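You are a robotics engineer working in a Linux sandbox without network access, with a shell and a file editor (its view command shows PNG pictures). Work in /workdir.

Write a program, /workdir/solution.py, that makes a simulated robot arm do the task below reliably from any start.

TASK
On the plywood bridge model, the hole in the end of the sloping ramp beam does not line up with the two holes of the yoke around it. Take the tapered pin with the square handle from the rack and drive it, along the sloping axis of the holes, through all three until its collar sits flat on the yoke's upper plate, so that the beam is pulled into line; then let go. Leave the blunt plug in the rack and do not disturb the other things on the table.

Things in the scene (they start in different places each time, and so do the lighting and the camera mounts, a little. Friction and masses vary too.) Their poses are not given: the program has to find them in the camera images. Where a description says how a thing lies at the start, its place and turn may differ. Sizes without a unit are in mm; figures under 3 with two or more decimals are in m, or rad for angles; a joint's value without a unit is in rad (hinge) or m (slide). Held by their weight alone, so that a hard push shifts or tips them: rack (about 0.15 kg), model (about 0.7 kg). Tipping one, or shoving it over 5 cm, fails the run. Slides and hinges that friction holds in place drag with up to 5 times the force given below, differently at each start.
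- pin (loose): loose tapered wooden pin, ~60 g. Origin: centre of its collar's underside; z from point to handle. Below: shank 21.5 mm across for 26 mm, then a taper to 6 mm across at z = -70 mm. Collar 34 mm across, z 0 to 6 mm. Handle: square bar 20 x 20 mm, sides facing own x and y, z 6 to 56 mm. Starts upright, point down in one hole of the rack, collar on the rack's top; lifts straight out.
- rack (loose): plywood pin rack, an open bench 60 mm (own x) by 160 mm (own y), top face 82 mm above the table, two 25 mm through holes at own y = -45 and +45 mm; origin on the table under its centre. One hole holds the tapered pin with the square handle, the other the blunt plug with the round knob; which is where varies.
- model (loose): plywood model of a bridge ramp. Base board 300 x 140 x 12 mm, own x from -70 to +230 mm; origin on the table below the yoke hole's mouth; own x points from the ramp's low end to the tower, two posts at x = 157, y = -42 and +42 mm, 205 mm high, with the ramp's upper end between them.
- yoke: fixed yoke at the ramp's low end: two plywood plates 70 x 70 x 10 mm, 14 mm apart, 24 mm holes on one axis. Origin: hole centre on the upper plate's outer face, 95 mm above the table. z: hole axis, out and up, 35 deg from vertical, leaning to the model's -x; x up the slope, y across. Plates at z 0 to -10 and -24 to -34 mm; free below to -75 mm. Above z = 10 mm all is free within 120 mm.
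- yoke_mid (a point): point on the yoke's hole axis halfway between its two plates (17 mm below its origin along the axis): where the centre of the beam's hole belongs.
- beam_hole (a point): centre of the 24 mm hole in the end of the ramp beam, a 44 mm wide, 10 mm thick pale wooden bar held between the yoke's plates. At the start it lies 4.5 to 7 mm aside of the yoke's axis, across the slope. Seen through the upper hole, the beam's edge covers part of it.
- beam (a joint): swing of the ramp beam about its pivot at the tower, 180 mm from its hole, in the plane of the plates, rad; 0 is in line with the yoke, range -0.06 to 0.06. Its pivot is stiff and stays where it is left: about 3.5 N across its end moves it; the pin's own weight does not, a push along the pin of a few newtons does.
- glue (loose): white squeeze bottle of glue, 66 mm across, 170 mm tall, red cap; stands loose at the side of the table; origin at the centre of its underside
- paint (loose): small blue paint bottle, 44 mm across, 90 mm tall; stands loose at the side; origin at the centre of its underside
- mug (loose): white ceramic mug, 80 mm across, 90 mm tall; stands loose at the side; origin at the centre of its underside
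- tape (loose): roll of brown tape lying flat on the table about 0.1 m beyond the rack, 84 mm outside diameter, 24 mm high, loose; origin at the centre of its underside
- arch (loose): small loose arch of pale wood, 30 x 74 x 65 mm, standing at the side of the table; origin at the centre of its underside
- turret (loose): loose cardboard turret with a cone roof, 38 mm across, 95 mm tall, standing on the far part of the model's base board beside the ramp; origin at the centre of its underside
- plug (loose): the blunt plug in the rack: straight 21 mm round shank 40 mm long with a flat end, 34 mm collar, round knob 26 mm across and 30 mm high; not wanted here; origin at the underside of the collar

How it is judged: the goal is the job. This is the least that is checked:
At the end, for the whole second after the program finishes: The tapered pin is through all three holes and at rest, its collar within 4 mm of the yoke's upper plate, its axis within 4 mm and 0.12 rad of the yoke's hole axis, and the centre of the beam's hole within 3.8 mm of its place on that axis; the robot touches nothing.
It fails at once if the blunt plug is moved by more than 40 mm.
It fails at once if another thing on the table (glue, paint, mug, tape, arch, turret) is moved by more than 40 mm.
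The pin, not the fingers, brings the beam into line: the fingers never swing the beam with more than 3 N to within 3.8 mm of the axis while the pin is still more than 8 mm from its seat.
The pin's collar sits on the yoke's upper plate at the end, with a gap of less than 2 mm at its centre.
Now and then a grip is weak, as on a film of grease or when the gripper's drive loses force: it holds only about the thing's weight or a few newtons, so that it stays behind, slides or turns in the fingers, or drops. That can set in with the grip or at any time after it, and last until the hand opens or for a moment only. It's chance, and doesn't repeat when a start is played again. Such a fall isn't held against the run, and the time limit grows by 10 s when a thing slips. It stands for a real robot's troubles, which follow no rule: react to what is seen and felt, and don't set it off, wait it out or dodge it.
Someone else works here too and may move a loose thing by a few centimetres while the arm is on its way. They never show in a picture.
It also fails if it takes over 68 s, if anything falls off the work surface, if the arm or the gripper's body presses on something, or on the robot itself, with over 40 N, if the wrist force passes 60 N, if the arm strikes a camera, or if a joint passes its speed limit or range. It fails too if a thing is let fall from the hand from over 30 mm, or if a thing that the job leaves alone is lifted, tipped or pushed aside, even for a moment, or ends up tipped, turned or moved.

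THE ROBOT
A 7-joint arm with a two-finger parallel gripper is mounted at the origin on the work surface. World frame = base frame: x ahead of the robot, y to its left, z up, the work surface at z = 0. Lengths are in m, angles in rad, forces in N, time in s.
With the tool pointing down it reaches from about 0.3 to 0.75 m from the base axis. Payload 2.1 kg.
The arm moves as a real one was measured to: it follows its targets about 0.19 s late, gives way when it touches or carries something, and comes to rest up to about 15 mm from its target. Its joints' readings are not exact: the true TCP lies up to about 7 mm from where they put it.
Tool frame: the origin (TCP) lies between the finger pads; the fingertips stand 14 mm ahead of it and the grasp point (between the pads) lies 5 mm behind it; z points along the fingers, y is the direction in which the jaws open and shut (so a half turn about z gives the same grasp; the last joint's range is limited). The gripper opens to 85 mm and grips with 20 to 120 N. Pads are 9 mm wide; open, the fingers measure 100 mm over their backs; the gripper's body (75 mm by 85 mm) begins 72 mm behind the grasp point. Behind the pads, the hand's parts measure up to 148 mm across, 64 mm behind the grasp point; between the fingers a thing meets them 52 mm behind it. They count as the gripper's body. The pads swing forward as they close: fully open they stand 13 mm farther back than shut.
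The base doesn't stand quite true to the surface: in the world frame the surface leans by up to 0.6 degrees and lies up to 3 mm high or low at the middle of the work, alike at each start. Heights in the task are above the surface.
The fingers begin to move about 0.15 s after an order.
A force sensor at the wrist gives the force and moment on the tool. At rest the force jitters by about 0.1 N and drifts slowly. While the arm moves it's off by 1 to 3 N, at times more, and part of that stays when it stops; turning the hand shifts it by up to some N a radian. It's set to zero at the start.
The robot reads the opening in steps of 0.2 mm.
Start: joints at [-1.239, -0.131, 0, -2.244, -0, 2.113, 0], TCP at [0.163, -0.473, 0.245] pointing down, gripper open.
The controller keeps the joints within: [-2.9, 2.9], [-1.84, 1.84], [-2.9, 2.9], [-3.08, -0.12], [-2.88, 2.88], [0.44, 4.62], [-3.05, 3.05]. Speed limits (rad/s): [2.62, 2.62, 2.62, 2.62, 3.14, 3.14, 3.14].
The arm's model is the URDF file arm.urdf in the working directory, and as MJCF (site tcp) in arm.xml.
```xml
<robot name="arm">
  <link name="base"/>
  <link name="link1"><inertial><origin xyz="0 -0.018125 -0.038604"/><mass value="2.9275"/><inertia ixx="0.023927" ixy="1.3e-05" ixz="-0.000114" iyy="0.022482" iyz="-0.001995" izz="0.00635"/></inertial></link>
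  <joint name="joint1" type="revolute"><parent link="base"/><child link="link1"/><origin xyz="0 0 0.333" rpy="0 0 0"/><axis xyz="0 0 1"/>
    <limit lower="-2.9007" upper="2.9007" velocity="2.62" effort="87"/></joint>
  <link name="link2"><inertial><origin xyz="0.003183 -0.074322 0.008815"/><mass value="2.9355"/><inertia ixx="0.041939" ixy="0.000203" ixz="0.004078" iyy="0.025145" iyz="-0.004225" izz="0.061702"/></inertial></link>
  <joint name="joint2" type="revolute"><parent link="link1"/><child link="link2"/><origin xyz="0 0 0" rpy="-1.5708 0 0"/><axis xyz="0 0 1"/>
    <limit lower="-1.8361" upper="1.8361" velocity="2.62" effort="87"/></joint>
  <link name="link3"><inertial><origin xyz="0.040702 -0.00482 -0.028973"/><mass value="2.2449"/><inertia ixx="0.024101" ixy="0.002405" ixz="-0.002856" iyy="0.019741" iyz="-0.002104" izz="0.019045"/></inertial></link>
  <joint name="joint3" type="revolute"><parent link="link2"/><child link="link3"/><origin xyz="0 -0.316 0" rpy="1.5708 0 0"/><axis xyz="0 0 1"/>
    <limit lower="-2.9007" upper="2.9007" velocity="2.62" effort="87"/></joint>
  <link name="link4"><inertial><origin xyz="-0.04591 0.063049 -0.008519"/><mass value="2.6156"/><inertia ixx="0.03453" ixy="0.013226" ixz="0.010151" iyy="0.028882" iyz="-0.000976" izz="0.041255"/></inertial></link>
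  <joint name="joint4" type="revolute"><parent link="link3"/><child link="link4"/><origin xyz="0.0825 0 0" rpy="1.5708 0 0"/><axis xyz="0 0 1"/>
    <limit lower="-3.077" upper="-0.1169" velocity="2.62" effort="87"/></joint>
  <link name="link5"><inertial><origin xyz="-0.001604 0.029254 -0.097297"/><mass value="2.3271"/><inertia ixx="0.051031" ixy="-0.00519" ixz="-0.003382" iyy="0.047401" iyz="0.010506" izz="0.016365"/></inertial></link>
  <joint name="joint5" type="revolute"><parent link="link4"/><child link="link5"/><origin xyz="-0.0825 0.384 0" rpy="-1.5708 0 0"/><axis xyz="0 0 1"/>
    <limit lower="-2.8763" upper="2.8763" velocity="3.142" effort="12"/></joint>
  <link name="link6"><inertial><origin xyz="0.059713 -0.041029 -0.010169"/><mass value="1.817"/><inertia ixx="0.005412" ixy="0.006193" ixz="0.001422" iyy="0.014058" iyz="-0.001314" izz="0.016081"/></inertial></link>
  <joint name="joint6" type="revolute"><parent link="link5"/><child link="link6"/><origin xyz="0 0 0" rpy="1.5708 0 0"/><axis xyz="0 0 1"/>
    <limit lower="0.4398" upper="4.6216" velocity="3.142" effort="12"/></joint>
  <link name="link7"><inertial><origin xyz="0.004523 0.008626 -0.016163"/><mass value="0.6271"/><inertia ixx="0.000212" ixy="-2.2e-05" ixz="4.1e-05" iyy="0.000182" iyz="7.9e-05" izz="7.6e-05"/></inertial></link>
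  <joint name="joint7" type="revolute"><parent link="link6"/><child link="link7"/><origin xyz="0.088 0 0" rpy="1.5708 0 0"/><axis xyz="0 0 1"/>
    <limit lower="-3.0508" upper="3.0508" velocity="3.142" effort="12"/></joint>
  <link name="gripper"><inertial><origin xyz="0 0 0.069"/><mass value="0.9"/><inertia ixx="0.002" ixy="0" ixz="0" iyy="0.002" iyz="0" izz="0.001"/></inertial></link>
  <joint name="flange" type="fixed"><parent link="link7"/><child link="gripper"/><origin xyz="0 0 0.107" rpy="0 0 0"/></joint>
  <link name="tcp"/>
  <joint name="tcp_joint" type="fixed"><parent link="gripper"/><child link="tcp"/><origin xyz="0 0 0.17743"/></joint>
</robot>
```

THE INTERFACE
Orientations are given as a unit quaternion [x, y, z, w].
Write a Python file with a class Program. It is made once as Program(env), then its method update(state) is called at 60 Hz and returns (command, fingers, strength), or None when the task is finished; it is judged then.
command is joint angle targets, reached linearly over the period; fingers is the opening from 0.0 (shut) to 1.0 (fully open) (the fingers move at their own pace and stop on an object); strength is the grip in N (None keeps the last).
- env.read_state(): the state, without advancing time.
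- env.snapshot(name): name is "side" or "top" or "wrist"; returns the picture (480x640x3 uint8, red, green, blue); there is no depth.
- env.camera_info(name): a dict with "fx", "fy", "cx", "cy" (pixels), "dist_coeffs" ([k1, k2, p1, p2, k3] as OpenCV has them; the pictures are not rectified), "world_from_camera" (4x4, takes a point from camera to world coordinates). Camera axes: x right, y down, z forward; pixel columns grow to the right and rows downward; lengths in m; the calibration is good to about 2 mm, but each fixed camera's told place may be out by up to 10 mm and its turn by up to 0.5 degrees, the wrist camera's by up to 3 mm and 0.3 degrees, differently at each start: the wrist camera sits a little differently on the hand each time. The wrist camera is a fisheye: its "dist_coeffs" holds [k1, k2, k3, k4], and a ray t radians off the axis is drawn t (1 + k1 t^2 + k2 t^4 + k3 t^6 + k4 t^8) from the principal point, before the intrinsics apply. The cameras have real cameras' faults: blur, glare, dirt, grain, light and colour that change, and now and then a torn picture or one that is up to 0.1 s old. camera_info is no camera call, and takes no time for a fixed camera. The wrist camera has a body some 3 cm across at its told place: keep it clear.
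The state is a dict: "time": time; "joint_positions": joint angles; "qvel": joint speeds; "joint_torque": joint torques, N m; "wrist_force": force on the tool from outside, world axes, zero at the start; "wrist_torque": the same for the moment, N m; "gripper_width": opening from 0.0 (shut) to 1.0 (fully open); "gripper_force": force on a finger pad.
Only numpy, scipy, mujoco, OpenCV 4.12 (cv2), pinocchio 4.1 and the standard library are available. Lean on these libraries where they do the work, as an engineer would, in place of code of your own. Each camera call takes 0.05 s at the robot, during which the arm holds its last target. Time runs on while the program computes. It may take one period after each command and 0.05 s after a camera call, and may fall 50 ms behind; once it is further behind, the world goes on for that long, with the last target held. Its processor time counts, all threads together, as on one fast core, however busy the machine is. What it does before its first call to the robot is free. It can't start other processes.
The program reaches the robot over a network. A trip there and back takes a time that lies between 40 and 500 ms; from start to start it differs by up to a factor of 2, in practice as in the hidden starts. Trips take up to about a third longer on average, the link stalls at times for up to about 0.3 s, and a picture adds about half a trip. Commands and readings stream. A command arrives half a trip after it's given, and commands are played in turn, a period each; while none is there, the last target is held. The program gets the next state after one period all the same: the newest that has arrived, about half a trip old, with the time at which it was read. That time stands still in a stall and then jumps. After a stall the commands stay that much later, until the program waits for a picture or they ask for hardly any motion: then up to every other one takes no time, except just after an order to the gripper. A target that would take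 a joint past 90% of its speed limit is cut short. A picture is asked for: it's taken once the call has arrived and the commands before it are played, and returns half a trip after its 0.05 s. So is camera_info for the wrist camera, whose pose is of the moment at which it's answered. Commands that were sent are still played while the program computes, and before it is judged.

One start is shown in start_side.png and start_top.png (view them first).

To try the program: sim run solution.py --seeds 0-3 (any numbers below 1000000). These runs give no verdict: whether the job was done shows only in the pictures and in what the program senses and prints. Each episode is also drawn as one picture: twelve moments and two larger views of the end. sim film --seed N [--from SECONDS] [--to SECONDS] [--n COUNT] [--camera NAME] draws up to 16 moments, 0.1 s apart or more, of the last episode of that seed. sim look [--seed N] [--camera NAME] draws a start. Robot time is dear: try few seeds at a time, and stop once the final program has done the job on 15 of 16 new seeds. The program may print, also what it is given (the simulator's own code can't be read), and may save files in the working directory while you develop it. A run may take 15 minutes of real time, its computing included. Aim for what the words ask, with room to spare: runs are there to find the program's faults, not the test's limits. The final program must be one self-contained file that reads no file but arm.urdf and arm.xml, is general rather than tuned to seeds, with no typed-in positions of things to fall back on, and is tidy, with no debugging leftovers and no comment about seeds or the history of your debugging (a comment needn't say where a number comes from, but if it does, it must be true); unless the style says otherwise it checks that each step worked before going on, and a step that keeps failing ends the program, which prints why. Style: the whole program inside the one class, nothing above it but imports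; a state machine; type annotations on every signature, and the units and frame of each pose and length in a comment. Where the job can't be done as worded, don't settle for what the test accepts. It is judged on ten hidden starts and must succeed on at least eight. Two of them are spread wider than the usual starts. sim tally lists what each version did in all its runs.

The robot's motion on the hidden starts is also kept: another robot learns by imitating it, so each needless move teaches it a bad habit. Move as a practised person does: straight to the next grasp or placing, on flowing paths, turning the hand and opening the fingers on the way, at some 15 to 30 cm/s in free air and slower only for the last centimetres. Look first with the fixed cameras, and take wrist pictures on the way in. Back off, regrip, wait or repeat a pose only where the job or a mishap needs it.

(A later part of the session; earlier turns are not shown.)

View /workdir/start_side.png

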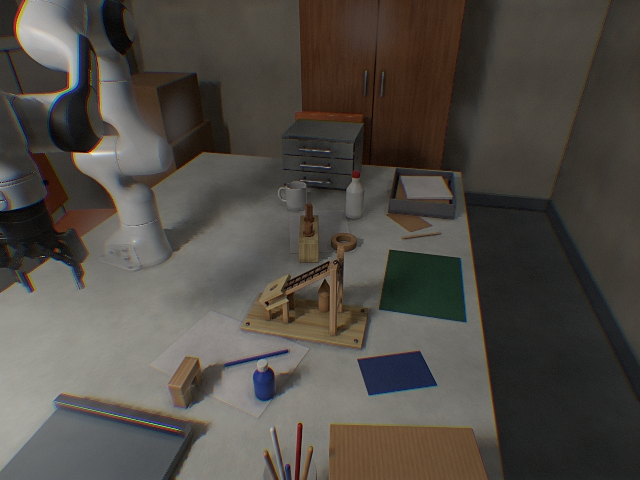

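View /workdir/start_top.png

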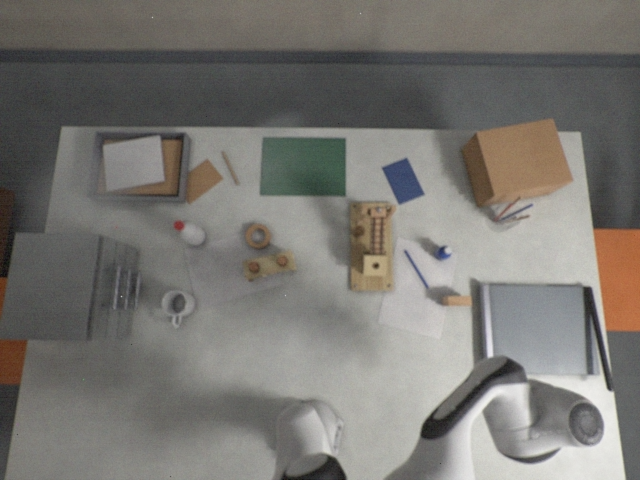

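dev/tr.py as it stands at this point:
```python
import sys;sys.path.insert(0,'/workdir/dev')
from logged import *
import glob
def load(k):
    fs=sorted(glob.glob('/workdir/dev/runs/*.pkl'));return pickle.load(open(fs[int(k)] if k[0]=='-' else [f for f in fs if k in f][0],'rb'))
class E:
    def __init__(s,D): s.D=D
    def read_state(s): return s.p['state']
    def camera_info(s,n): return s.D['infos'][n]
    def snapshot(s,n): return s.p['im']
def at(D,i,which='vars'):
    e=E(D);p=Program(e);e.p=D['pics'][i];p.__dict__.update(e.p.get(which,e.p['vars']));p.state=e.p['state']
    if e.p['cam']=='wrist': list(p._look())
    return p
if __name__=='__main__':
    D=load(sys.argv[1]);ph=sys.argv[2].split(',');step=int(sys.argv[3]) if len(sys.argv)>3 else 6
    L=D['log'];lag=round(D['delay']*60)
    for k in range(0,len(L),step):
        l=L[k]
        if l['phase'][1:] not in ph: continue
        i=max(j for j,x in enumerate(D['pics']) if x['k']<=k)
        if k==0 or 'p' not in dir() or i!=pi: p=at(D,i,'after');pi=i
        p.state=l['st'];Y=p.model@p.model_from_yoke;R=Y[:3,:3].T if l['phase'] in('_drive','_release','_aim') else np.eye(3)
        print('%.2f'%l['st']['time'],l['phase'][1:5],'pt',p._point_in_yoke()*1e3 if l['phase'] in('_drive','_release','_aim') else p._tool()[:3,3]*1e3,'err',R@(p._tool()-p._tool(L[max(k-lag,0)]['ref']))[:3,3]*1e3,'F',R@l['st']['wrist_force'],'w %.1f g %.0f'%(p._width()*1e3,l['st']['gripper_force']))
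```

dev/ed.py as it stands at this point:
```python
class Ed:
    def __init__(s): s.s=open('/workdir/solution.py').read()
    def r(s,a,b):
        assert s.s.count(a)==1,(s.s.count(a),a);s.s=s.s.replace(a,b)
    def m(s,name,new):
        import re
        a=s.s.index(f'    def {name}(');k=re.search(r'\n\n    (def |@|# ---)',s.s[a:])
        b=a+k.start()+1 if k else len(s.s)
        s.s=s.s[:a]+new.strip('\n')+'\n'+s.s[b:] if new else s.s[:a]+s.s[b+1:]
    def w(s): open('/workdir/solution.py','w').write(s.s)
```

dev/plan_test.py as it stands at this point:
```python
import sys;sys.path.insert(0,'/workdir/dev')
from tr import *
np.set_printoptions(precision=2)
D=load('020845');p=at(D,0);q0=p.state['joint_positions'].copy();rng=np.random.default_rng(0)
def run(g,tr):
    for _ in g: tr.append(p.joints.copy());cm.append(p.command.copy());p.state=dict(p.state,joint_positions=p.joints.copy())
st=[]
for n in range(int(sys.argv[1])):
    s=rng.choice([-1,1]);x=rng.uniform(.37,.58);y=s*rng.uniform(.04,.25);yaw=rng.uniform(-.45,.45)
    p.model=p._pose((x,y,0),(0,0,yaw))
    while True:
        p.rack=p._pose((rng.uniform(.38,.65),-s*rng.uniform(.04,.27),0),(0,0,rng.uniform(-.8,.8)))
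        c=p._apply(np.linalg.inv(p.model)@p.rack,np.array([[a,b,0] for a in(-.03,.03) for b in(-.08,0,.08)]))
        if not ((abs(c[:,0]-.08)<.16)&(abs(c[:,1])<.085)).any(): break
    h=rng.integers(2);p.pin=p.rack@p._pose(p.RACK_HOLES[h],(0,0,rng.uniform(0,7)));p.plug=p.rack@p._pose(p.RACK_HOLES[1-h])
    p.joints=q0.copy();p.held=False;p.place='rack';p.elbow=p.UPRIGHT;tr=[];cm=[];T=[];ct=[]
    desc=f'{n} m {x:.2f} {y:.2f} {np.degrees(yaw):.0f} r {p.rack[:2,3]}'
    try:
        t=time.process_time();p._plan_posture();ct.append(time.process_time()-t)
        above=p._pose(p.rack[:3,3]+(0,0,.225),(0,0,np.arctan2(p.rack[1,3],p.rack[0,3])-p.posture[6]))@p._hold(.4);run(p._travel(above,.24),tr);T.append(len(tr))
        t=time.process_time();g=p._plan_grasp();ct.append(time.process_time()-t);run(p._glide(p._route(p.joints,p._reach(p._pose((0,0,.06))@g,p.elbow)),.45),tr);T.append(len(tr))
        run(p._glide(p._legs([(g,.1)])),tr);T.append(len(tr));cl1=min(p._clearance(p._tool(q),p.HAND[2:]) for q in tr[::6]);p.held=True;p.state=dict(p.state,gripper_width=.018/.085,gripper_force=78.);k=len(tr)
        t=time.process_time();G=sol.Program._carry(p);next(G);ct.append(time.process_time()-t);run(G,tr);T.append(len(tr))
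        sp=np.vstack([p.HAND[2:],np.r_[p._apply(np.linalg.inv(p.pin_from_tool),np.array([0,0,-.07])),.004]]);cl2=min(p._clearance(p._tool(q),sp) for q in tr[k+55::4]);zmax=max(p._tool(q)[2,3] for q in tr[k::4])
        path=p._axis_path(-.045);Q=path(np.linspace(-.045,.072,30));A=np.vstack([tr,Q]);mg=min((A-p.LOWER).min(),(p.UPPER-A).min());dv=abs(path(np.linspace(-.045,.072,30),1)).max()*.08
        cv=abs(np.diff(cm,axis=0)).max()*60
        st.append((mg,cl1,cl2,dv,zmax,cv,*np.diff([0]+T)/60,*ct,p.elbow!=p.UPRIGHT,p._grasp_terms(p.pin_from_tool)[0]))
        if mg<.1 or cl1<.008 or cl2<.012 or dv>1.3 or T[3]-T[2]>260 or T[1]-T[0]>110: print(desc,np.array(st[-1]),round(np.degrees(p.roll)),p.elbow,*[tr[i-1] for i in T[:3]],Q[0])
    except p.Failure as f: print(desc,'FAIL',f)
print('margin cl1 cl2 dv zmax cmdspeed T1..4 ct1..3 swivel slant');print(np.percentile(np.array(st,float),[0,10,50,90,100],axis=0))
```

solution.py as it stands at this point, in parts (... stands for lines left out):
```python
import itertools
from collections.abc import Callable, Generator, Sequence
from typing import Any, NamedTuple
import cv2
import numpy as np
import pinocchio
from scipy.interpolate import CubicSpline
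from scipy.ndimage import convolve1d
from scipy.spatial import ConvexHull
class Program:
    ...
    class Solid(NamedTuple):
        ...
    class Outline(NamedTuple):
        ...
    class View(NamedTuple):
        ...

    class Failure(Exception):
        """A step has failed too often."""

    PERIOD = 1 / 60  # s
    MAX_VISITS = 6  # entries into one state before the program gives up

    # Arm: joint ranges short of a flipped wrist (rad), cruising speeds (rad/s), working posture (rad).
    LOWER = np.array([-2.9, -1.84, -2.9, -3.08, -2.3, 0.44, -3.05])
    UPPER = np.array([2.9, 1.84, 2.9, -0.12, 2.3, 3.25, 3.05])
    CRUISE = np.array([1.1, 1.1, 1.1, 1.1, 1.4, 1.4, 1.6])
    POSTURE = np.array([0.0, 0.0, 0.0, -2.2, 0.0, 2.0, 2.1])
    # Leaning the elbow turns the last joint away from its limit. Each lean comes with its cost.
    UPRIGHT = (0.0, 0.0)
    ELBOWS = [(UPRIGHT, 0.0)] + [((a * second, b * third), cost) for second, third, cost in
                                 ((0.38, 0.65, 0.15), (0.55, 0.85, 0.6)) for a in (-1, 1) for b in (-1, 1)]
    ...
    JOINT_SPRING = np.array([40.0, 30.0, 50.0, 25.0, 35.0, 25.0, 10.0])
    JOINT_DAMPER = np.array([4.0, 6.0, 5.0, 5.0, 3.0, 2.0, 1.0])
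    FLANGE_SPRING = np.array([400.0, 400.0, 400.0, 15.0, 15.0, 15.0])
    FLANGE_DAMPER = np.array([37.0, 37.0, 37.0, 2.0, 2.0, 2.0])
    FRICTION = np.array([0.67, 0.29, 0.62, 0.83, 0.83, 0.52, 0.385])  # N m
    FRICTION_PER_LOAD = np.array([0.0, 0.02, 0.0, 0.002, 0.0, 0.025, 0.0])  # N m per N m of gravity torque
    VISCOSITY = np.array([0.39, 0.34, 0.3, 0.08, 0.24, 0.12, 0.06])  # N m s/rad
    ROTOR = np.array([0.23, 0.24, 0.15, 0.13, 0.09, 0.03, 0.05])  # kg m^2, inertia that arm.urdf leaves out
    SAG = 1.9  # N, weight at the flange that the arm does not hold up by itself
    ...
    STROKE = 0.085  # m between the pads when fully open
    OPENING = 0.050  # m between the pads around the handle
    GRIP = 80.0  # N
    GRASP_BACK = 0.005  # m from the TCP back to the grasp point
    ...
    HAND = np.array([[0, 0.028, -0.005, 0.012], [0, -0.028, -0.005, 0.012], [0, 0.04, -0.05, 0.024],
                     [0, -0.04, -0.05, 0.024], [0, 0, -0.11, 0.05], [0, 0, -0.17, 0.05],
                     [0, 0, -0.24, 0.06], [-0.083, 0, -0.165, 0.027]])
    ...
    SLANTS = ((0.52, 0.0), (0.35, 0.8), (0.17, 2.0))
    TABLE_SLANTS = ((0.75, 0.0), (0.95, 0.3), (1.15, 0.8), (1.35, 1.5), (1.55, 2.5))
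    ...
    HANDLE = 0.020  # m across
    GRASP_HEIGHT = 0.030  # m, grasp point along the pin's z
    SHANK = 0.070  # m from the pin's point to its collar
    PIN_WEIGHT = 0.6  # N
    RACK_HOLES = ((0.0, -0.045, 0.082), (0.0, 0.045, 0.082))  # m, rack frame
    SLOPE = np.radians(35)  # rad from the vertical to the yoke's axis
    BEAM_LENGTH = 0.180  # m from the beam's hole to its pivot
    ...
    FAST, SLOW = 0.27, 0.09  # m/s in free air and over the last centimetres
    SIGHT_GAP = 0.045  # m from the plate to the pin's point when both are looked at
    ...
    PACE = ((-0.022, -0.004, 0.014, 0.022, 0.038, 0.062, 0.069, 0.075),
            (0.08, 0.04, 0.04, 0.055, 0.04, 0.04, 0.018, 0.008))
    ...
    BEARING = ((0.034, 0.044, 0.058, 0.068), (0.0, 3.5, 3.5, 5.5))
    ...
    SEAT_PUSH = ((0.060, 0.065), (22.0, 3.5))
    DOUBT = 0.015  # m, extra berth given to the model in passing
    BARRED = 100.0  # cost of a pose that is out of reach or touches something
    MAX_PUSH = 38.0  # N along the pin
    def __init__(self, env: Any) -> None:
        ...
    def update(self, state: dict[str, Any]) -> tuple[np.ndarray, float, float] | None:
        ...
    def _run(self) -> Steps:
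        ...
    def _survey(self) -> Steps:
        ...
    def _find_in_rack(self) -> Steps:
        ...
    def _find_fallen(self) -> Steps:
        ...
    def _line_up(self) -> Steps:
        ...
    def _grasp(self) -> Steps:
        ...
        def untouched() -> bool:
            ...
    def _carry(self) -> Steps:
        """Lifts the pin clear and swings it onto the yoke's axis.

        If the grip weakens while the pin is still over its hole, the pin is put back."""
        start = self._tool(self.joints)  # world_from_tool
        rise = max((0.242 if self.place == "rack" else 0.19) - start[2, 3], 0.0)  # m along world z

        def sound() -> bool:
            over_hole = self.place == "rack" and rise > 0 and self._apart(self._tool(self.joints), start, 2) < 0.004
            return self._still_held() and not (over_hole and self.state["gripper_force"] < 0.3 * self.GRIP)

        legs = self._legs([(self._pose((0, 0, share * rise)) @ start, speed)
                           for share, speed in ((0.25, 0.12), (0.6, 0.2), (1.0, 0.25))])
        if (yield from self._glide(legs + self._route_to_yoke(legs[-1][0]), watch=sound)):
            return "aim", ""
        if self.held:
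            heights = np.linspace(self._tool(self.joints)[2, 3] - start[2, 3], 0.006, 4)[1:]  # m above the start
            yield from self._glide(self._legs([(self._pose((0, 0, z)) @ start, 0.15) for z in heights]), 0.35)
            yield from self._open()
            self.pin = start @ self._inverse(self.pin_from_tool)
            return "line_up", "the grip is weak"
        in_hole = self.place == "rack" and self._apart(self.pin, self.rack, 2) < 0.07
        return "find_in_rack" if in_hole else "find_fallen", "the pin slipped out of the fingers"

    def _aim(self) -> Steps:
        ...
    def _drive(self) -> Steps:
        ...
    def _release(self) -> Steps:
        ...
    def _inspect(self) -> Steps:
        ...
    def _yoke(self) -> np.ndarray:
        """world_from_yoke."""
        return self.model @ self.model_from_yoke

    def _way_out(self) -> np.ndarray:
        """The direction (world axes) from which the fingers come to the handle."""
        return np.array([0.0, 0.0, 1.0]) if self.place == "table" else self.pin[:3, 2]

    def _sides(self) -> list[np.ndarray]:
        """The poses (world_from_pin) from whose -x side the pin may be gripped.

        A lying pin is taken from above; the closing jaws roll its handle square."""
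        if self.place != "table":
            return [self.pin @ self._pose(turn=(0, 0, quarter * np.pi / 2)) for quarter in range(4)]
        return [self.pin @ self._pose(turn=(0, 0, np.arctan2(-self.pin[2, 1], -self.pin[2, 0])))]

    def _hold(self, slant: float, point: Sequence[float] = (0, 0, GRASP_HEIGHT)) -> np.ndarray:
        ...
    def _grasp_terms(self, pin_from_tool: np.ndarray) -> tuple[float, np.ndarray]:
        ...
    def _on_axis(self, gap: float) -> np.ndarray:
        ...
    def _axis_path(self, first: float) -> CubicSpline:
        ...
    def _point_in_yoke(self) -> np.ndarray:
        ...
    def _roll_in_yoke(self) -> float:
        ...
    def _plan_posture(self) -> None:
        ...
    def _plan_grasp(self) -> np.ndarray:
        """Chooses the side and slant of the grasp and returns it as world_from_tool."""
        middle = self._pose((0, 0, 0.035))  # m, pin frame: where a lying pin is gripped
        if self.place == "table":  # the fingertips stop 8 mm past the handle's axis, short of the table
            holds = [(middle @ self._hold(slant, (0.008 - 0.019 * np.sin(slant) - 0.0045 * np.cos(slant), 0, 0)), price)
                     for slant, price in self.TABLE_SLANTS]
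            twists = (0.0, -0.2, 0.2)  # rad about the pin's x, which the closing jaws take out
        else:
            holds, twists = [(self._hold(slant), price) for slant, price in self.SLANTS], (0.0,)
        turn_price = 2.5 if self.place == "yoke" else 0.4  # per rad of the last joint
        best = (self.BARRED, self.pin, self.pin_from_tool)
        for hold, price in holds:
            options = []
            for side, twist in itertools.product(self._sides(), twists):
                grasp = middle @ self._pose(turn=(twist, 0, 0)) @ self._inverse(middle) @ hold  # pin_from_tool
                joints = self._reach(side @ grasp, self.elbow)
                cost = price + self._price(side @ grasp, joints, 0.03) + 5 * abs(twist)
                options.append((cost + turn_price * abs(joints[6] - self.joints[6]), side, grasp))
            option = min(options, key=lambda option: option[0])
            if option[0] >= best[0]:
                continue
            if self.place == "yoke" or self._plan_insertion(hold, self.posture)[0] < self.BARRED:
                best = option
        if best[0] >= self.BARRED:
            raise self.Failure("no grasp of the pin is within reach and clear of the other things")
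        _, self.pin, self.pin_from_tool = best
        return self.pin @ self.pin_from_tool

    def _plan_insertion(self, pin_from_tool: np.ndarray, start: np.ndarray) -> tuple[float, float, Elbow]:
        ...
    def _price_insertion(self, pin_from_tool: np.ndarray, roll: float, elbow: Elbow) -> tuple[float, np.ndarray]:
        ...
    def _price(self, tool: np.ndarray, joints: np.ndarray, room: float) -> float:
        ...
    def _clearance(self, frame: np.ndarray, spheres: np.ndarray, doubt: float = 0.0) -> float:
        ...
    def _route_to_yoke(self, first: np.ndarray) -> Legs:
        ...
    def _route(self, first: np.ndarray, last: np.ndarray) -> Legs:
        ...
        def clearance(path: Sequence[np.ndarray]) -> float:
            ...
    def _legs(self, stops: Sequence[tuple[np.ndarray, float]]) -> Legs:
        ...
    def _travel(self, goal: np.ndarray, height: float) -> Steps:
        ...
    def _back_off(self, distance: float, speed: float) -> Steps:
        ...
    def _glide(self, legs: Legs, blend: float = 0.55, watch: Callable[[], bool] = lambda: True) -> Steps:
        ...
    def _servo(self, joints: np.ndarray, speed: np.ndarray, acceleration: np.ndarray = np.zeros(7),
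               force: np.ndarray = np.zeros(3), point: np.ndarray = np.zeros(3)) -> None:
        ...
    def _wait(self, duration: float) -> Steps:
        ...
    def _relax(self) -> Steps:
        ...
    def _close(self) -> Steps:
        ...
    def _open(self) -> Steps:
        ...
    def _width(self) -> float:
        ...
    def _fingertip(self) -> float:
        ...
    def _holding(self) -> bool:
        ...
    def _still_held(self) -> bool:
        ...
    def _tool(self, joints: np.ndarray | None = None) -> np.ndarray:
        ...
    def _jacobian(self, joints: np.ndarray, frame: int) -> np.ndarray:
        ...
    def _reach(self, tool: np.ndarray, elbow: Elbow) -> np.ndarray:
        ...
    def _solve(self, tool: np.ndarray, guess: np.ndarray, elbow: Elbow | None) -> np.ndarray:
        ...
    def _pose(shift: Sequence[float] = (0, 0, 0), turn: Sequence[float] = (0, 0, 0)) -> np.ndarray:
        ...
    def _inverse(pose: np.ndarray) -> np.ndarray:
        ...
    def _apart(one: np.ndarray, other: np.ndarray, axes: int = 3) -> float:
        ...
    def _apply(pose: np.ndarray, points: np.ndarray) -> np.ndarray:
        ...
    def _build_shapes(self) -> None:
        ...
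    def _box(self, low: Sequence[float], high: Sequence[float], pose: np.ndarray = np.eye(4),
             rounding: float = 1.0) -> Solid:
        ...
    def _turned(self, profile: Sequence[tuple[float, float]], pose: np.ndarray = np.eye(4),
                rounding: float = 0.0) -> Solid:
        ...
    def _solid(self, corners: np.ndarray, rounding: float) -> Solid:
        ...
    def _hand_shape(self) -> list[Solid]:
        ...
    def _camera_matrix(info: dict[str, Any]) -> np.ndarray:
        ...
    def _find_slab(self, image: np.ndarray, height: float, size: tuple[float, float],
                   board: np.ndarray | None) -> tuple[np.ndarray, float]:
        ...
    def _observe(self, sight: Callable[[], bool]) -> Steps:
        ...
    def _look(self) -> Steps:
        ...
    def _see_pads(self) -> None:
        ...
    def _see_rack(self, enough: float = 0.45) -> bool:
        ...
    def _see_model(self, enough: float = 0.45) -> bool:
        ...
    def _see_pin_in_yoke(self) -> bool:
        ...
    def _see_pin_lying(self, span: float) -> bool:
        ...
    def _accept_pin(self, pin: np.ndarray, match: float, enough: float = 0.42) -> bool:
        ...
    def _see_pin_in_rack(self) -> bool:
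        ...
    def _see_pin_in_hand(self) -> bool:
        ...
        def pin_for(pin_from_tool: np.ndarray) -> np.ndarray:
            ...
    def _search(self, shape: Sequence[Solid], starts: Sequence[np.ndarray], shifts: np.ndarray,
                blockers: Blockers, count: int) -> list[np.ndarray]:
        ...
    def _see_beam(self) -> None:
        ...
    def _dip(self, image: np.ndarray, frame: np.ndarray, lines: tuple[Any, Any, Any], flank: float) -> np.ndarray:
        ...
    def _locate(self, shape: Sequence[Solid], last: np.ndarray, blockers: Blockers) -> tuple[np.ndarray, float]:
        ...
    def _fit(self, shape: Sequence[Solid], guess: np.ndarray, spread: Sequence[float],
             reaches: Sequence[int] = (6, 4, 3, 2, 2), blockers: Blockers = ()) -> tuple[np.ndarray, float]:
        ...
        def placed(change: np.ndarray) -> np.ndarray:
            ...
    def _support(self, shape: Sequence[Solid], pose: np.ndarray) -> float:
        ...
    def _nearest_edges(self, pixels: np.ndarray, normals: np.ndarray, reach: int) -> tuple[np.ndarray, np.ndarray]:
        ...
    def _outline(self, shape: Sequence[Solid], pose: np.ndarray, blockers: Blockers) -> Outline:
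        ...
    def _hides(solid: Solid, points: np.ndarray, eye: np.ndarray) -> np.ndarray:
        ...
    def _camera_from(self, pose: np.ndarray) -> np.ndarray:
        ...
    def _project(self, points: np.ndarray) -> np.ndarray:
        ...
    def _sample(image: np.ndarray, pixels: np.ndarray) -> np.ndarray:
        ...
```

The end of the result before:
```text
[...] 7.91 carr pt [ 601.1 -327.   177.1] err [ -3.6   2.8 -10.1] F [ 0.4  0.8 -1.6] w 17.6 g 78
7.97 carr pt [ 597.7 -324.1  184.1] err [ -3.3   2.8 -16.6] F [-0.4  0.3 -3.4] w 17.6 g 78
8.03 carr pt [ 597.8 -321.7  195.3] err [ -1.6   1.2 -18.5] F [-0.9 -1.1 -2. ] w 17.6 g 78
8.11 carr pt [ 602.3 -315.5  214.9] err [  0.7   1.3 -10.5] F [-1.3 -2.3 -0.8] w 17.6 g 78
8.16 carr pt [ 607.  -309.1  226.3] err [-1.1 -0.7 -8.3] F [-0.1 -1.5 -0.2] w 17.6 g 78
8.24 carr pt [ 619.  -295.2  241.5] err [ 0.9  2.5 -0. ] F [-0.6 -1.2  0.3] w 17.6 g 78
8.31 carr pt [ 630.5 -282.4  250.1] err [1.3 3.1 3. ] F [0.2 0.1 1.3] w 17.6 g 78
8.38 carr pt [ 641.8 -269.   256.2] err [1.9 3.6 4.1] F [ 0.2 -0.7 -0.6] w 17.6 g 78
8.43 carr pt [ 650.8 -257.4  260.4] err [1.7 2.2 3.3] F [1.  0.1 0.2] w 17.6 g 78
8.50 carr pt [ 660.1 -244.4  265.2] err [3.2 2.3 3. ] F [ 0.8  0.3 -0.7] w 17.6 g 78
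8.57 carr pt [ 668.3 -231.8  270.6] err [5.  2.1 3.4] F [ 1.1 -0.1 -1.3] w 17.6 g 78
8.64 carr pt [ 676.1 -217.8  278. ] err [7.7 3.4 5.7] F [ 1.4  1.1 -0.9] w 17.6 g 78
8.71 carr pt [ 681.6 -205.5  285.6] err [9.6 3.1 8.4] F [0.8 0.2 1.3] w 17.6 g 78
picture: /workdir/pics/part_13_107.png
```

```bash
cd /workdir && cat > dev/lift.py <<'E'
from tr import *
D=load('022377.28');p=at(D,2,'after');np.set_printoptions(precision=2)
L=[l for l in D['log'] if l['phase']=='_carry']
for l in L[:130:6]: print((p._tool(l['ref'])[:3,3]*1e3).round(),l['ref'])
for f in sorted(glob.glob('/workdir/dev/runs/*.pkl'))[5:]:
    D=pickle.load(open(f,'rb'));L=[l for l in D['log'] if l['phase']=='_carry'][:110]
    if not L: continue
    T=[p._tool(l['st']['joint_positions']) for l in L];h=np.linalg.inv(p._hold(.52))@(0,0,-.07,1);P=np.array([(t@h)[:3] for t in T]);P-=P[0];m=P[:,2]<.072
    print(f[-13:-4],'%.1f'%(1e3*np.hypot(*P[m,:2].T).max()),end=' | ')
E
python dev/lift.py
```

```text
[ 617. -338.  112.] [-0.64  1.17 -0.   -0.58  0.33  1.38 -2.42]
[ 617. -338.  112.] [-0.64  1.17 -0.   -0.58  0.33  1.38 -2.42]
[ 617. -338.  113.] [-0.64  1.17  0.   -0.58  0.33  1.37 -2.42]
[ 617. -338.  118.] [-0.64  1.18  0.   -0.55  0.33  1.36 -2.42]
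[ 617. -338.  127.] [-0.64  1.19  0.   -0.51  0.34  1.33 -2.41]
[ 616. -337.  140.] [-0.64  1.2   0.   -0.45  0.34  1.29 -2.39]
[ 614. -336.  155.] [-0.64  1.23  0.   -0.37  0.35  1.23 -2.38]
[ 610. -333.  171.] [-0.65  1.26  0.   -0.27  0.35  1.17 -2.35]
[ 604. -329.  191.] [-0.65  1.27 -0.   -0.19  0.36  1.11 -2.33]
[ 599. -324.  211.] [-0.65  1.27 -0.   -0.15  0.36  1.06 -2.32]
[ 603. -315.  228.] [-0.63  1.23 -0.01 -0.16  0.36  1.05 -2.32]
[ 615. -301.  240.] [-0.59  1.18 -0.03 -0.23  0.35  1.08 -2.32]
[ 632. -282.  248.] [-0.53  1.11 -0.05 -0.33  0.34  1.13 -2.34]
[ 647. -263.  256.] [-0.48  1.03 -0.07 -0.44  0.32  1.19 -2.36]
[ 659. -243.  263.] [-0.42  0.96 -0.1  -0.55  0.31  1.26 -2.38]
[ 667. -224.  271.] [-0.36  0.89 -0.12 -0.66  0.29  1.32 -2.39]
[ 673. -206.  278.] [-0.31  0.81 -0.14 -0.77  0.28  1.38 -2.41]
[ 675. -187.  286.] [-0.25  0.74 -0.17 -0.88  0.27  1.44 -2.43]
[ 675. -169.  292.] [-0.19  0.67 -0.19 -0.99  0.25  1.5  -2.45]
[ 672. -152.  298.] [-0.14  0.59 -0.22 -1.1   0.24  1.56 -2.46]
[ 667. -135.  303.] [-0.08  0.52 -0.24 -1.21  0.22  1.62 -2.48]
[ 660. -119.  307.] [-0.02  0.45 -0.26 -1.32  0.21  1.68 -2.5 ]
020627.20 4.6 | 020627.35 3.0 | 020627.82 3.1 | 020631.23 1.7 | 020650.00 2.3 | 020845.51 3.3 | 021104.17 3.5 | 021126.93 3.6 | 021127.95 4.2 | 021128.26 3.0 | 021131.36 3.0 | 021152.63 2.7 | 021222.98 3.9 | 021256.16 3.1 | 021279.63 3.4 | 021280.17 4.2 | 021285.26 4.3 | 021684.26 3.3 | 021688.35 4.2 | 021858.07 4.2 | 021870.10 3.5 | 021963.09 3.6 | 021966.60 4.8 | 022060.53 4.2 | 022088.40 3.0 | 022317.55 3.7 | 022318.26 3.5 | 022318.60 4.1 | 022321.76 3.0 | 022375.11 5.1 | 022375.55 3.4 | 022377.28 27.8 | 022384.39 1.8 | 022427.83 4.0 | 022428.61 4.5 | 022428.70 3.7 | 022428.94 5.2 |
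```

```bash
cd /workdir && python - <<'E'
import sys;sys.path.insert(0,'dev')
from ed import *
e=Ed()
e.r("    # Arm: joint ranges short of a flipped wrist (rad), cruising speeds (rad/s), working posture (rad).",
    "    # Arm: joint ranges short of a stretched elbow and a flipped wrist (rad), cruising speeds (rad/s)\n    # and working posture (rad).")
e.r("2.9, -0.12, 2.3","2.9, -0.6, 2.3")
e.r('''                cost = price + self._price(side @ grasp, joints, 0.03) + 5 * abs(twist)
''','''                lifted = self._pose((0, 0, self._rise(side @ grasp))) @ side @ grasp  # world_from_tool
                cost = price + 5 * abs(twist) + max(self._price(side @ grasp, joints, 0.03),
                                                    self._price(lifted, self._solve(lifted, joints, self.elbow), 0.0))
''')
e.r('''        rise = max((0.242 if self.place == "rack" else 0.19) - start[2, 3], 0.0)  # m along world z
''','''        rise = self._rise(start)  # m along world z
''')
e.r('''    def _sides(self)''','''    def _rise(self, grasp: np.ndarray) -> float:
        """How far (m along world z) the pin is lifted from a grasp (world_from_tool) before it is carried off."""
        return max({"rack": 0.242, "table": 0.19, "yoke": 0.0}[self.place] - grasp[2, 3], 0.0)

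    def _sides(self)''')
e.w()
s=open('dev/plan_test.py').read()
s=s.replace("x=rng.uniform(.37,.58);y=s*rng.uniform(.04,.25)","x=rng.uniform(.36,.6);y=s*rng.uniform(.03,.28)").replace("rng.uniform(.38,.65),-s*rng.uniform(.04,.27),0),(0,0,rng.uniform(-.8,.8))","rng.uniform(.36,.7),-s*rng.uniform(.0,.37),0),(0,0,rng.uniform(-1,1))").replace(".085)).any(): break",".085)).any() and np.hypot(*p.rack[:2,3])<.735: break")
s=s.replace("T.append(len(tr))\n        t=time.process_time();g=","T.append(len(tr));ik=p._apart(p._tool(p.joints),above);j4=max(q[3] for q in tr)\n        t=time.process_time();g=")
s=s.replace("        path=p._axis","        h=np.linalg.inv(p.pin_from_tool)@(0,0,-.07,1);P=np.array([(p._tool(q)@h)[:3] for q in tr[k:k+90]]);P-=P[0];dev=np.hypot(*P[P[:,2]<.072,:2].T).max()*1e3\n        path=p._axis")
s=s.replace("st.append((mg,","st.append((ik*1e3,j4,dev,mg,").replace("if mg<.1 or","if ik>.002 or dev>2.5 or mg<.06 or").replace("T[1]-T[0]>110","T[1]-T[0]>130").replace("print('margin","print('ik j4 dev margin").replace("r {p.rack[:2,3]}'","r {p.rack[:2,3]} R {np.hypot(*p.pin[:2,3]):.2f}'")
open('dev/plan_test.py','w').write(s)
E
OMP_NUM_THREADS=1 timeout 900 python dev/plan_test.py 300 | cut -c1-330
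cat > dev/stiff.py <<'E'
from tr import *
for f in sorted(glob.glob('/workdir/dev/runs/*.pkl'))[-12:]:
    D=pickle.load(open(f,'rb'));p=at(D,len(D['pics'])-1,'after');L=[l for l in D['log'] if l['phase'] in('_drive','_release')];q=[l for l in L if l['phase']=='_drive'][-1]['ref'];a=p._yoke()[:3,2]
    F=p._jacobian(q,p.flange);J=p._jacobian(q,p.tcp)[:3];K=np.diag(p.JOINT_SPRING)+F.T*p.FLANGE_SPRING@F
    print(f[-13:-4],'k %.1f'%(1e-3/(a@J@np.linalg.solve(K,J.T@a))),'peak %.0f'%max(l['st']['wrist_force']@a for l in L),p.elbow)
E
python dev/stiff.py
```

```text
0 m 0.42 0.04 -25 r [ 0.64 -0.34] R 0.69 [ 4.85 -0.56  1.53 -0.04  0.04  0.03  0.32  0.29  1.87  2.6   2.55  1.18  3.37  0.04  0.02  0.04  0.    0.52] 165 (0.0, 0.0) [-0.62  0.99  0.   -0.56  0.32  1.31 -2.18] [-0.41  0.31 -0.   -2.05 -0.69  2.72  1.14] [-0.43  0.42  0.   -2.03 -0.86  2.8   1.3 ] [ 0.19 -0.68  0.   -2.87  0.06  
19 m 0.60 0.11 -16 r [ 0.66 -0.3 ] R 0.76 [10.37 -0.63  0.77  0.03  0.04  0.03  0.25  0.3   1.48  2.7   1.18  1.18  3.28  0.02  0.02  0.02  0.    0.52] 135 (0.0, 0.0) [-0.56  0.95 -0.   -0.63  0.32  1.34 -2.19] [-0.62  0.67 -0.   -1.4   0.6   2.09 -1.68] [-0.61  0.75 -0.   -1.42  0.63  2.17 -1.74] [ 0.21 -0.17 -0.   -2.52  0.48 
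20 m 0.54 0.25 -13 r [ 0.41 -0.25] R 0.44 [ 0.   -2.08  4.7   0.22  0.03  0.03  0.57  0.24  1.82  2.07  1.2   1.18  3.15  0.02  0.02  0.01  0.    0.52] 120 (0.0, 0.0) [-0.71 -0.01 -0.   -2.08  0.31  1.8  -2.38] [-0.5  -0.37 -0.   -2.85  0.91  2.82 -1.35] [-0.44 -0.16 -0.   -2.78  1.39  2.91 -1.8 ] [ 0.56 -0.23  0.   -2.67  0.56 
22 m 0.50 0.03 14 r [ 0.69 -0.22] R 0.73 [ 9.61 -0.46  1.44 -0.14  0.03  0.03  1.22  0.27  1.62  3.    1.83  1.18  2.67  0.05  0.03  0.04  1.    0.52] -150 (-0.38, 0.65) [-0.17  1.05  0.   -0.46 -0.33  1.26  2.17] [-0.23  0.39 -0.   -1.95 -0.55  2.78  0.86] [-0.25  0.5   0.   -1.94 -0.71  2.86  1.01] [-0.32 -0.52  0.47 -2.73 -0.
24 m 0.45 -0.05 12 r [0.39 0.15] R 0.44 [ 0.   -2.24  2.72  0.24  0.03  0.03  0.31  0.23  1.75  3.28  0.97  1.18  2.02  0.04  0.02  0.01  0.    0.52] -165 (0.0, 0.0) [ 0.54 -0.19 -0.   -2.28 -0.31  1.81  2.4 ] [ 0.42 -0.31 -0.   -2.74 -0.84  2.51  1.76] [ 0.38 -0.14  0.   -2.73 -1.07  2.63  1.99] [-0.12 -0.59 -0.   -2.8  -0.12  
29 m 0.44 -0.28 14 r [0.53 0.16] R 0.57 [ 0.   -1.82  2.9   0.31  0.02  0.03  0.25  0.28  1.65  3.53  1.28  1.18  3.13  0.03  0.02  0.02  0.    0.52] -150 (0.0, 0.0) [ 0.44  0.2  -0.   -1.82 -0.31  1.75  2.34] [ 0.21 -0.   -0.   -2.48 -0.84  2.87  1.19] [ 0.17  0.15  0.   -2.43 -1.2   2.94  1.52] [-0.69 -0.36  0.   -2.68 -0.06  
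34 m 0.46 -0.18 -19 r [0.68 0.25] R 0.74 [ 6.9  -0.51  0.8  -0.09  0.03  0.03  1.22  0.26  1.51  4.48  1.38  1.18  3.17  0.04  0.03  0.03  1.    0.52] -150 (-0.38, 0.65) [ 0.49  1.02  0.   -0.51 -0.32  1.29  2.18] [ 0.45  0.6   0.   -1.51 -0.61  2.13  1.7 ] [ 0.44  0.68  0.   -1.53 -0.65  2.21  1.77] [-0.72 -0.5   0.48 -2.71 -0.
48 m 0.50 -0.27 11 r [0.69 0.21] R 0.75 [ 8.72 -0.49  0.76 -0.11  0.02  0.03  0.38  0.35  1.51  4.35  1.28  1.18  3.7   0.02  0.02  0.02  0.    0.52] -135 (0.0, 0.0) [ 0.43  1.03  0.   -0.49 -0.32  1.28  2.17] [ 0.4   0.68 -0.   -1.38 -0.59  2.06  1.71] [ 0.4   0.76  0.   -1.4  -0.62  2.14  1.77] [-0.59 -0.27  0.   -2.66 -0.29  
87 m 0.50 0.27 -4 r [ 0.7  -0.15] R 0.73 [ 0.   -0.66  0.79  0.06  0.04  0.03  0.27  0.3   1.85  3.13  2.93  1.18  3.32  0.02  0.02  0.02  0.    0.52] 0 (0.0, 0.0) [-0.35  0.93  0.   -0.66  0.32  1.35 -2.2 ] [-0.01  0.61  0.   -1.5  -0.6   2.09  1.75] [-0.01  0.69  0.   -1.52 -0.64  2.18  1.81] [ 0.92 -0.21 -0.   -2.73 -1.78  2.
92 m 0.51 -0.03 -20 r [0.41 0.13] R 0.39 [ 0.   -2.22  5.77  0.08  0.04  0.03  0.27  0.24  1.76  3.25  1.18  1.18  2.32  0.04  0.01  0.02  0.    0.52] 165 (0.0, 0.0) [ 0.13 -0.13  0.   -2.22  0.31  1.81 -2.39] [ 0.23 -0.55 -0.   -3.    0.85  2.77 -1.34] [ 0.31 -0.3  -0.   -2.93  1.38  2.89 -1.82] [-0.05 -0.4   0.   -2.65  0.14  
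100 m 0.47 0.04 16 r [ 0.67 -0.28] R 0.74 [ 8.4  -0.55  0.76 -0.05  0.02  0.03  1.08  0.28  1.49  2.78  1.1   1.18  3.18  0.04  0.02  0.02  1.    0.52] -150 (-0.38, 0.65) [-0.27  0.99  0.   -0.55 -0.32  1.3   2.18] [-0.28  0.75 -0.   -1.24 -0.55  1.88  1.87] [-0.29  0.82  0.   -1.27 -0.57  1.97  1.93] [-0.22 -0.61  0.4  -2.81 -0
109 m 0.50 -0.04 -8 r [0.36 0.18] R 0.39 [ 0.   -2.24  2.72  0.21  0.01  0.03  0.73  0.24  1.46  3.42  0.92  1.18  2.38  0.04  0.03  0.03  1.    0.52] -120 (-0.55, 0.85) [ 0.65 -0.23 -0.   -2.33 -0.31  1.81  2.41] [ 0.57 -0.41 -0.   -2.81 -0.78  2.4   1.87] [ 0.53 -0.23  0.   -2.82 -0.98  2.54  2.08] [-0.6  -0.58  0.8  -2.75 -0.
115 m 0.40 -0.24 9 r [0.68 0.23] R 0.75 [ 1.91 -0.44  0.98 -0.16  0.04  0.03  0.29  0.4   1.49  4.45  0.97  1.18  4.23  0.04  0.03  0.02  0.    0.35] -165 (0.0, 0.0) [ 0.46  1.05 -0.   -0.44 -0.33  1.25  2.17] [ 0.48  0.88 -0.   -0.98 -0.34  1.74  1.92] [ 0.48  0.92 -0.   -1.05 -0.35  1.85  1.96] [-0.72 -0.55  0.   -2.81  0.25  
116 m 0.53 0.12 8 r [ 0.68 -0.25] R 0.72 [ 7.84 -0.54  0.78 -0.06  0.03  0.03  1.15  0.27  1.61  2.88  1.07  1.18  2.87  0.05  0.02  0.02  1.    0.52] 150 (-0.38, -0.65) [-0.49  1.   -0.   -0.54  0.32  1.3  -2.18] [-0.47  0.77  0.   -1.19  0.51  1.77 -2.02] [-0.46  0.83  0.   -1.24  0.52  1.86 -2.07] [ 0.78 -0.38 -0.66 -2.58  0.
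127 m 0.57 -0.14 -19 r [0.65 0.3 ] R 0.68 [ 0.2  -0.46  2.1  -0.14  0.04  0.03  1.08  0.25  1.88  4.67  2.23  1.18  2.88  0.04  0.03  0.03  1.    0.52] 150 (-0.38, -0.65) [ 0.57  1.04 -0.   -0.46 -0.33  1.26  2.17] [ 0.43  0.25  0.   -2.19  0.48  2.93 -0.64] [ 0.46  0.38 -0.   -2.16  0.74  3.02 -0.88] [ 0.59 -0.29 -0.91 -2.46  0
131 m 0.39 -0.17 -21 r [0.41 0.3 ] R 0.46 [ 0.   -1.98  3.32  0.21  0.03  0.03  0.75  0.24  1.45  4.02  1.17  1.18  2.88  0.04  0.02  0.03  1.    0.52] 180 (-0.38, 0.65) [ 0.78  0.07  0.   -1.98 -0.31  1.78  2.36] [ 0.65 -0.28  0.   -2.74 -0.91  2.71  1.53] [ 0.61 -0.09  0.   -2.7  -1.24  2.8   1.84] [-0.76 -0.73  0.34 -2.85  0.
138 m 0.40 -0.16 6 r [0.39 0.24] R 0.46 [ 0.   -2.16  2.51  0.22  0.02  0.03  0.32  0.24  1.49  3.7   1.    1.18  2.75  0.04  0.01  0.01  0.    0.52] -165 (0.0, 0.0) [ 0.72 -0.08  0.   -2.16 -0.31  1.81  2.39] [ 0.59 -0.24 -0.   -2.67 -0.85  2.54  1.73] [ 0.56 -0.07  0.   -2.66 -1.07  2.64  1.95] [-0.47 -0.66 -0.   -2.86 -0.07  
158 m 0.38 -0.07 -19 r [0.49 0.09] R 0.45 [ 0.   -2.02  3.49  0.18  0.02  0.03  0.55  0.24  1.85  3.12  1.15  1.18  2.23  0.05  0.03  0.03  1.    0.52] -150 (-0.38, -0.65) [ 0.02  0.04 -0.   -2.02  0.31  1.79 -2.37] [ 0.07 -0.31 -0.   -2.77  0.91  2.7  -1.53] [ 0.12 -0.12 -0.   -2.73  1.25  2.8  -1.85] [ 0.39 -0.83 -0.31 -2.9  -
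168 m 0.40 -0.24 19 r [0.68 0.24] R 0.75 [ 6.86 -0.51  0.78 -0.09  0.04  0.03  0.29  0.37  1.5   4.43  1.3   1.18  4.15  0.02  0.02  0.02  0.    0.52] -150 (0.0, 0.0) [ 0.47  1.02  0.   -0.51 -0.32  1.29  2.18] [ 0.54  0.65  0.   -1.42 -0.6   2.08  1.7 ] [ 0.53  0.73  0.   -1.44 -0.63  2.17  1.77] [-0.68 -0.53  0.   -2.82 -0.02 
169 m 0.60 0.21 -8 r [ 0.67 -0.26] R 0.73 [ 6.06 -0.52  1.51 -0.08  0.03  0.03  0.24  0.25  1.51  2.85  1.8   1.18  3.37  0.02  0.02  0.03  0.    0.52] 135 (0.0, 0.0) [-0.5   1.01 -0.   -0.52  0.32  1.29 -2.18] [-0.44  0.38  0.   -1.98  0.52  2.81 -0.78] [-0.42  0.49 -0.   -1.97  0.68  2.9  -0.94] [ 0.37 -0.09 -0.   -2.44  0.46 
170 m 0.44 -0.04 10 r [0.44 0.32] R 0.50 [ 0.   -1.84  4.73  0.16  0.04  0.01  0.3   0.24  1.79  4.17  1.38  1.18  2.9   0.04  0.01  0.02  0.    0.52] -180 (0.0, 0.0) [ 0.78  0.18 -0.   -1.84 -0.31  1.75  2.35] [ 0.56 -0.2  -0.   -2.75 -0.79  3.02  0.93] [ 0.48  0.01  0.   -2.61 -1.52  3.09  1.61] [-0.16 -0.61 -0.   -2.8   0.04 
177 m 0.41 0.27 -11 r [ 0.61 -0.25] R 0.62 [ 0.   -1.25  2.84  0.23  0.04  0.03  0.28  0.29  1.54  2.5   1.48  1.18  3.55  0.03  0.02  0.02  0.    0.52] 150 (0.0, 0.0) [-0.53  0.58  0.   -1.25  0.31  1.58 -2.27] [-0.34  0.11  0.   -2.37  0.68  2.94 -0.9 ] [-0.3   0.25 -0.   -2.32  1.05  3.02 -1.24] [ 0.71 -0.47 -0.   -2.77  0.08
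180 m 0.53 0.17 -2 r [ 0.69 -0.21] R 0.72 [ 6.14 -0.52  1.04 -0.08  0.04  0.03  0.23  0.25  1.86  3.02  2.75  1.18  3.92  0.04  0.02  0.04  0.    0.52] -150 (0.0, 0.0) [-0.43  1.01 -0.   -0.52  0.32  1.29 -2.18] [-0.13  0.44 -0.   -1.81 -0.68  2.44  1.46] [-0.15  0.53  0.   -1.81 -0.77  2.52  1.55] [ 0.49 -0.15 -0.   -2.38 -0.37
190 m 0.50 -0.28 11 r [0.43 0.22] R 0.50 [ 0.   -2.07  3.17  0.29  0.02  0.03  0.37  0.24  1.55  3.67  1.17  1.18  3.12  0.02  0.02  0.02  0.    0.52] -135 (0.0, 0.0) [ 0.64  0.    0.   -2.07 -0.31  1.8   2.38] [ 0.43 -0.19  0.   -2.66 -0.92  2.76  1.45] [ 0.39 -0.02  0.   -2.62 -1.25  2.85  1.77] [-0.6  -0.26  0.   -2.64 -0.29 
192 m 0.47 0.21 -1 r [ 0.4  -0.01] R 0.41 [ 0.   -2.24  3.66  0.22  0.02  0.03  0.32  0.23  1.77  2.62  1.05  1.18  2.    0.05  0.02  0.01  0.    0.52] 135 (0.0, 0.0) [-0.22 -0.24  0.   -2.33  0.31  1.81 -2.41] [-0.05 -0.43 -0.   -2.86  0.87  2.61 -1.61] [ 0.01 -0.22 -0.   -2.84  1.19  2.73 -1.92] [ 0.44 -0.45  0.   -2.78  0.49 
226 m 0.43 0.10 -10 r [ 0.52 -0.1 ] R 0.50 [ 0.   -1.89  2.7   0.25  0.04  0.03  0.31  0.24  1.72  2.58  1.13  1.18  2.33  0.04  0.02  0.02  0.    0.52] 165 (0.0, 0.0) [-0.34  0.14  0.   -1.89  0.31  1.76 -2.35] [-0.32 -0.16 -0.   -2.62  0.9   2.68 -1.55] [-0.29 -0.   -0.   -2.59  1.17  2.77 -1.82] [ 0.27 -0.63  0.   -2.83  0.1 
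234 m 0.51 -0.20 -21 r [0.45 0.04] R 0.48 [ 0.   -2.17  2.96  0.31  0.03  0.03  0.69  0.25  1.56  2.88  1.1   1.18  2.4   0.06  0.03  0.03  1.    0.52] -120 (-0.55, 0.85) [ 0.25 -0.09 -0.   -2.17 -0.31  1.81  2.39] [ 0.08 -0.22  0.   -2.68 -0.91  2.69  1.55] [ 0.05 -0.05  0.   -2.65 -1.2   2.78  1.83] [-1.09 -0.51  0.93 -2.67 -0
253 m 0.52 -0.11 26 r [0.4  0.21] R 0.41 [ 0.   -2.18  5.09  0.14  0.03  0.03  0.46  0.24  1.68  3.58  1.17  1.18  2.53  0.03  0.02  0.02  0.    0.52] -135 (0.0, 0.0) [ 0.66 -0.09 -0.   -2.18 -0.31  1.81  2.39] [ 0.48 -0.48  0.   -2.94 -0.88  2.76  1.39] [ 0.41 -0.25  0.   -2.88 -1.36  2.88  1.83] [-0.3  -0.41  0.   -2.78 -0.32 
266 m 0.45 -0.13 -5 r [0.5  0.12] R 0.53 [ 0.   -1.93  2.54  0.25  0.02  0.03  1.02  0.24  1.53  3.33  1.15  1.18  2.28  0.04  0.02  0.02  1.    0.52] -150 (-0.38, 0.65) [ 0.39  0.11  0.   -1.93 -0.31  1.77  2.36] [ 0.2  -0.08  0.   -2.53 -0.89  2.72  1.47] [ 0.17  0.07  0.   -2.5  -1.16  2.8   1.73] [-0.56 -0.63  0.39 -2.83 -0.
280 m 0.38 -0.20 -12 r [0.65 0.33] R 0.75 [10.9  -0.43  0.94 -0.17  0.03  0.03  0.33  0.28  1.52  4.78  1.6   1.18  3.95  0.04  0.02  0.01  0.    0.52] -165 (0.0, 0.0) [ 0.61  1.06  0.   -0.43 -0.33  1.26  2.17] [ 0.64  0.52 -0.   -1.67 -0.65  2.39  1.43] [ 0.63  0.61  0.   -1.68 -0.72  2.47  1.52] [-0.5  -0.69  0.   -2.87 -0.13
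285 m 0.55 -0.25 -4 r [0.42 0.34] R 0.49 [ 0.   -1.87  4.8   0.16  0.04  0.01  0.25  0.24  1.78  4.23  1.37  1.18  3.6   0.04  0.02  0.03  0.    0.52] -135 (0.0, 0.0) [ 0.83  0.16 -0.   -1.87 -0.31  1.76  2.35] [ 0.59 -0.22 -0.   -2.77 -0.8   3.02  0.96] [ 0.51 -0.01  0.   -2.63 -1.54  3.09  1.64] [-0.43 -0.19 -0.   -2.52 -0.53 
ik j4 dev margin cl1 cl2 dv zmax cmdspeed T1..4 ct1..3 swivel slant
[[ 0.   -2.24  0.75 -0.17  0.01  0.01  0.18  0.23  0.75  2.02  0.82  1.18  1.68  0.02  0.01  0.01  0.    0.35]
 [ 0.   -2.2   0.78  0.17  0.01  0.03  0.23  0.24  1.13  2.07  0.82  1.18  2.27  0.02  0.01  0.01  0.    0.52]
 [ 0.   -1.74  1.04  0.24  0.03  0.03  0.32  0.25  1.47  3.02  0.83  1.18  2.87  0.04  0.02  0.02  0.    0.52]
 [ 0.01 -0.97  2.02  0.38  0.04  0.03  1.13  0.3   1.82  4.25  1.28  1.18  3.52  0.05  0.03  0.03  1.    0.52]
 [10.9  -0.43  5.77  0.71  0.04  0.03  1.22  0.4   2.06  4.78  2.93  1.18  4.28  0.06  0.06  0.04  1.    0.52]]
022317.55 k 0.9 peak 11 (0.0, 0.0)
022318.26 k 0.7 peak 13 (0.0, 0.0)
022318.60 k 0.8 peak 12 (0.0, 0.0)
022321.76 k 0.8 peak 11 (0.0, 0.0)
022375.11 k 0.8 peak 13 (0.0, 0.0)
022375.55 k 0.8 peak 17 (0.0, 0.0)
022377.28 k 5.5 peak 23 (-0.38, -0.65)
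022384.39 k 0.7 peak 12 (0.0, 0.0)
022427.83 k 1.0 peak 16 (0.0, 0.0)
022428.61 k 0.8 peak 14 (0.0, 0.0)
022428.70 k 1.0 peak 13 (0.0, 0.0)
022428.94 k 1.7 peak 24 (-0.38, 0.65)
```

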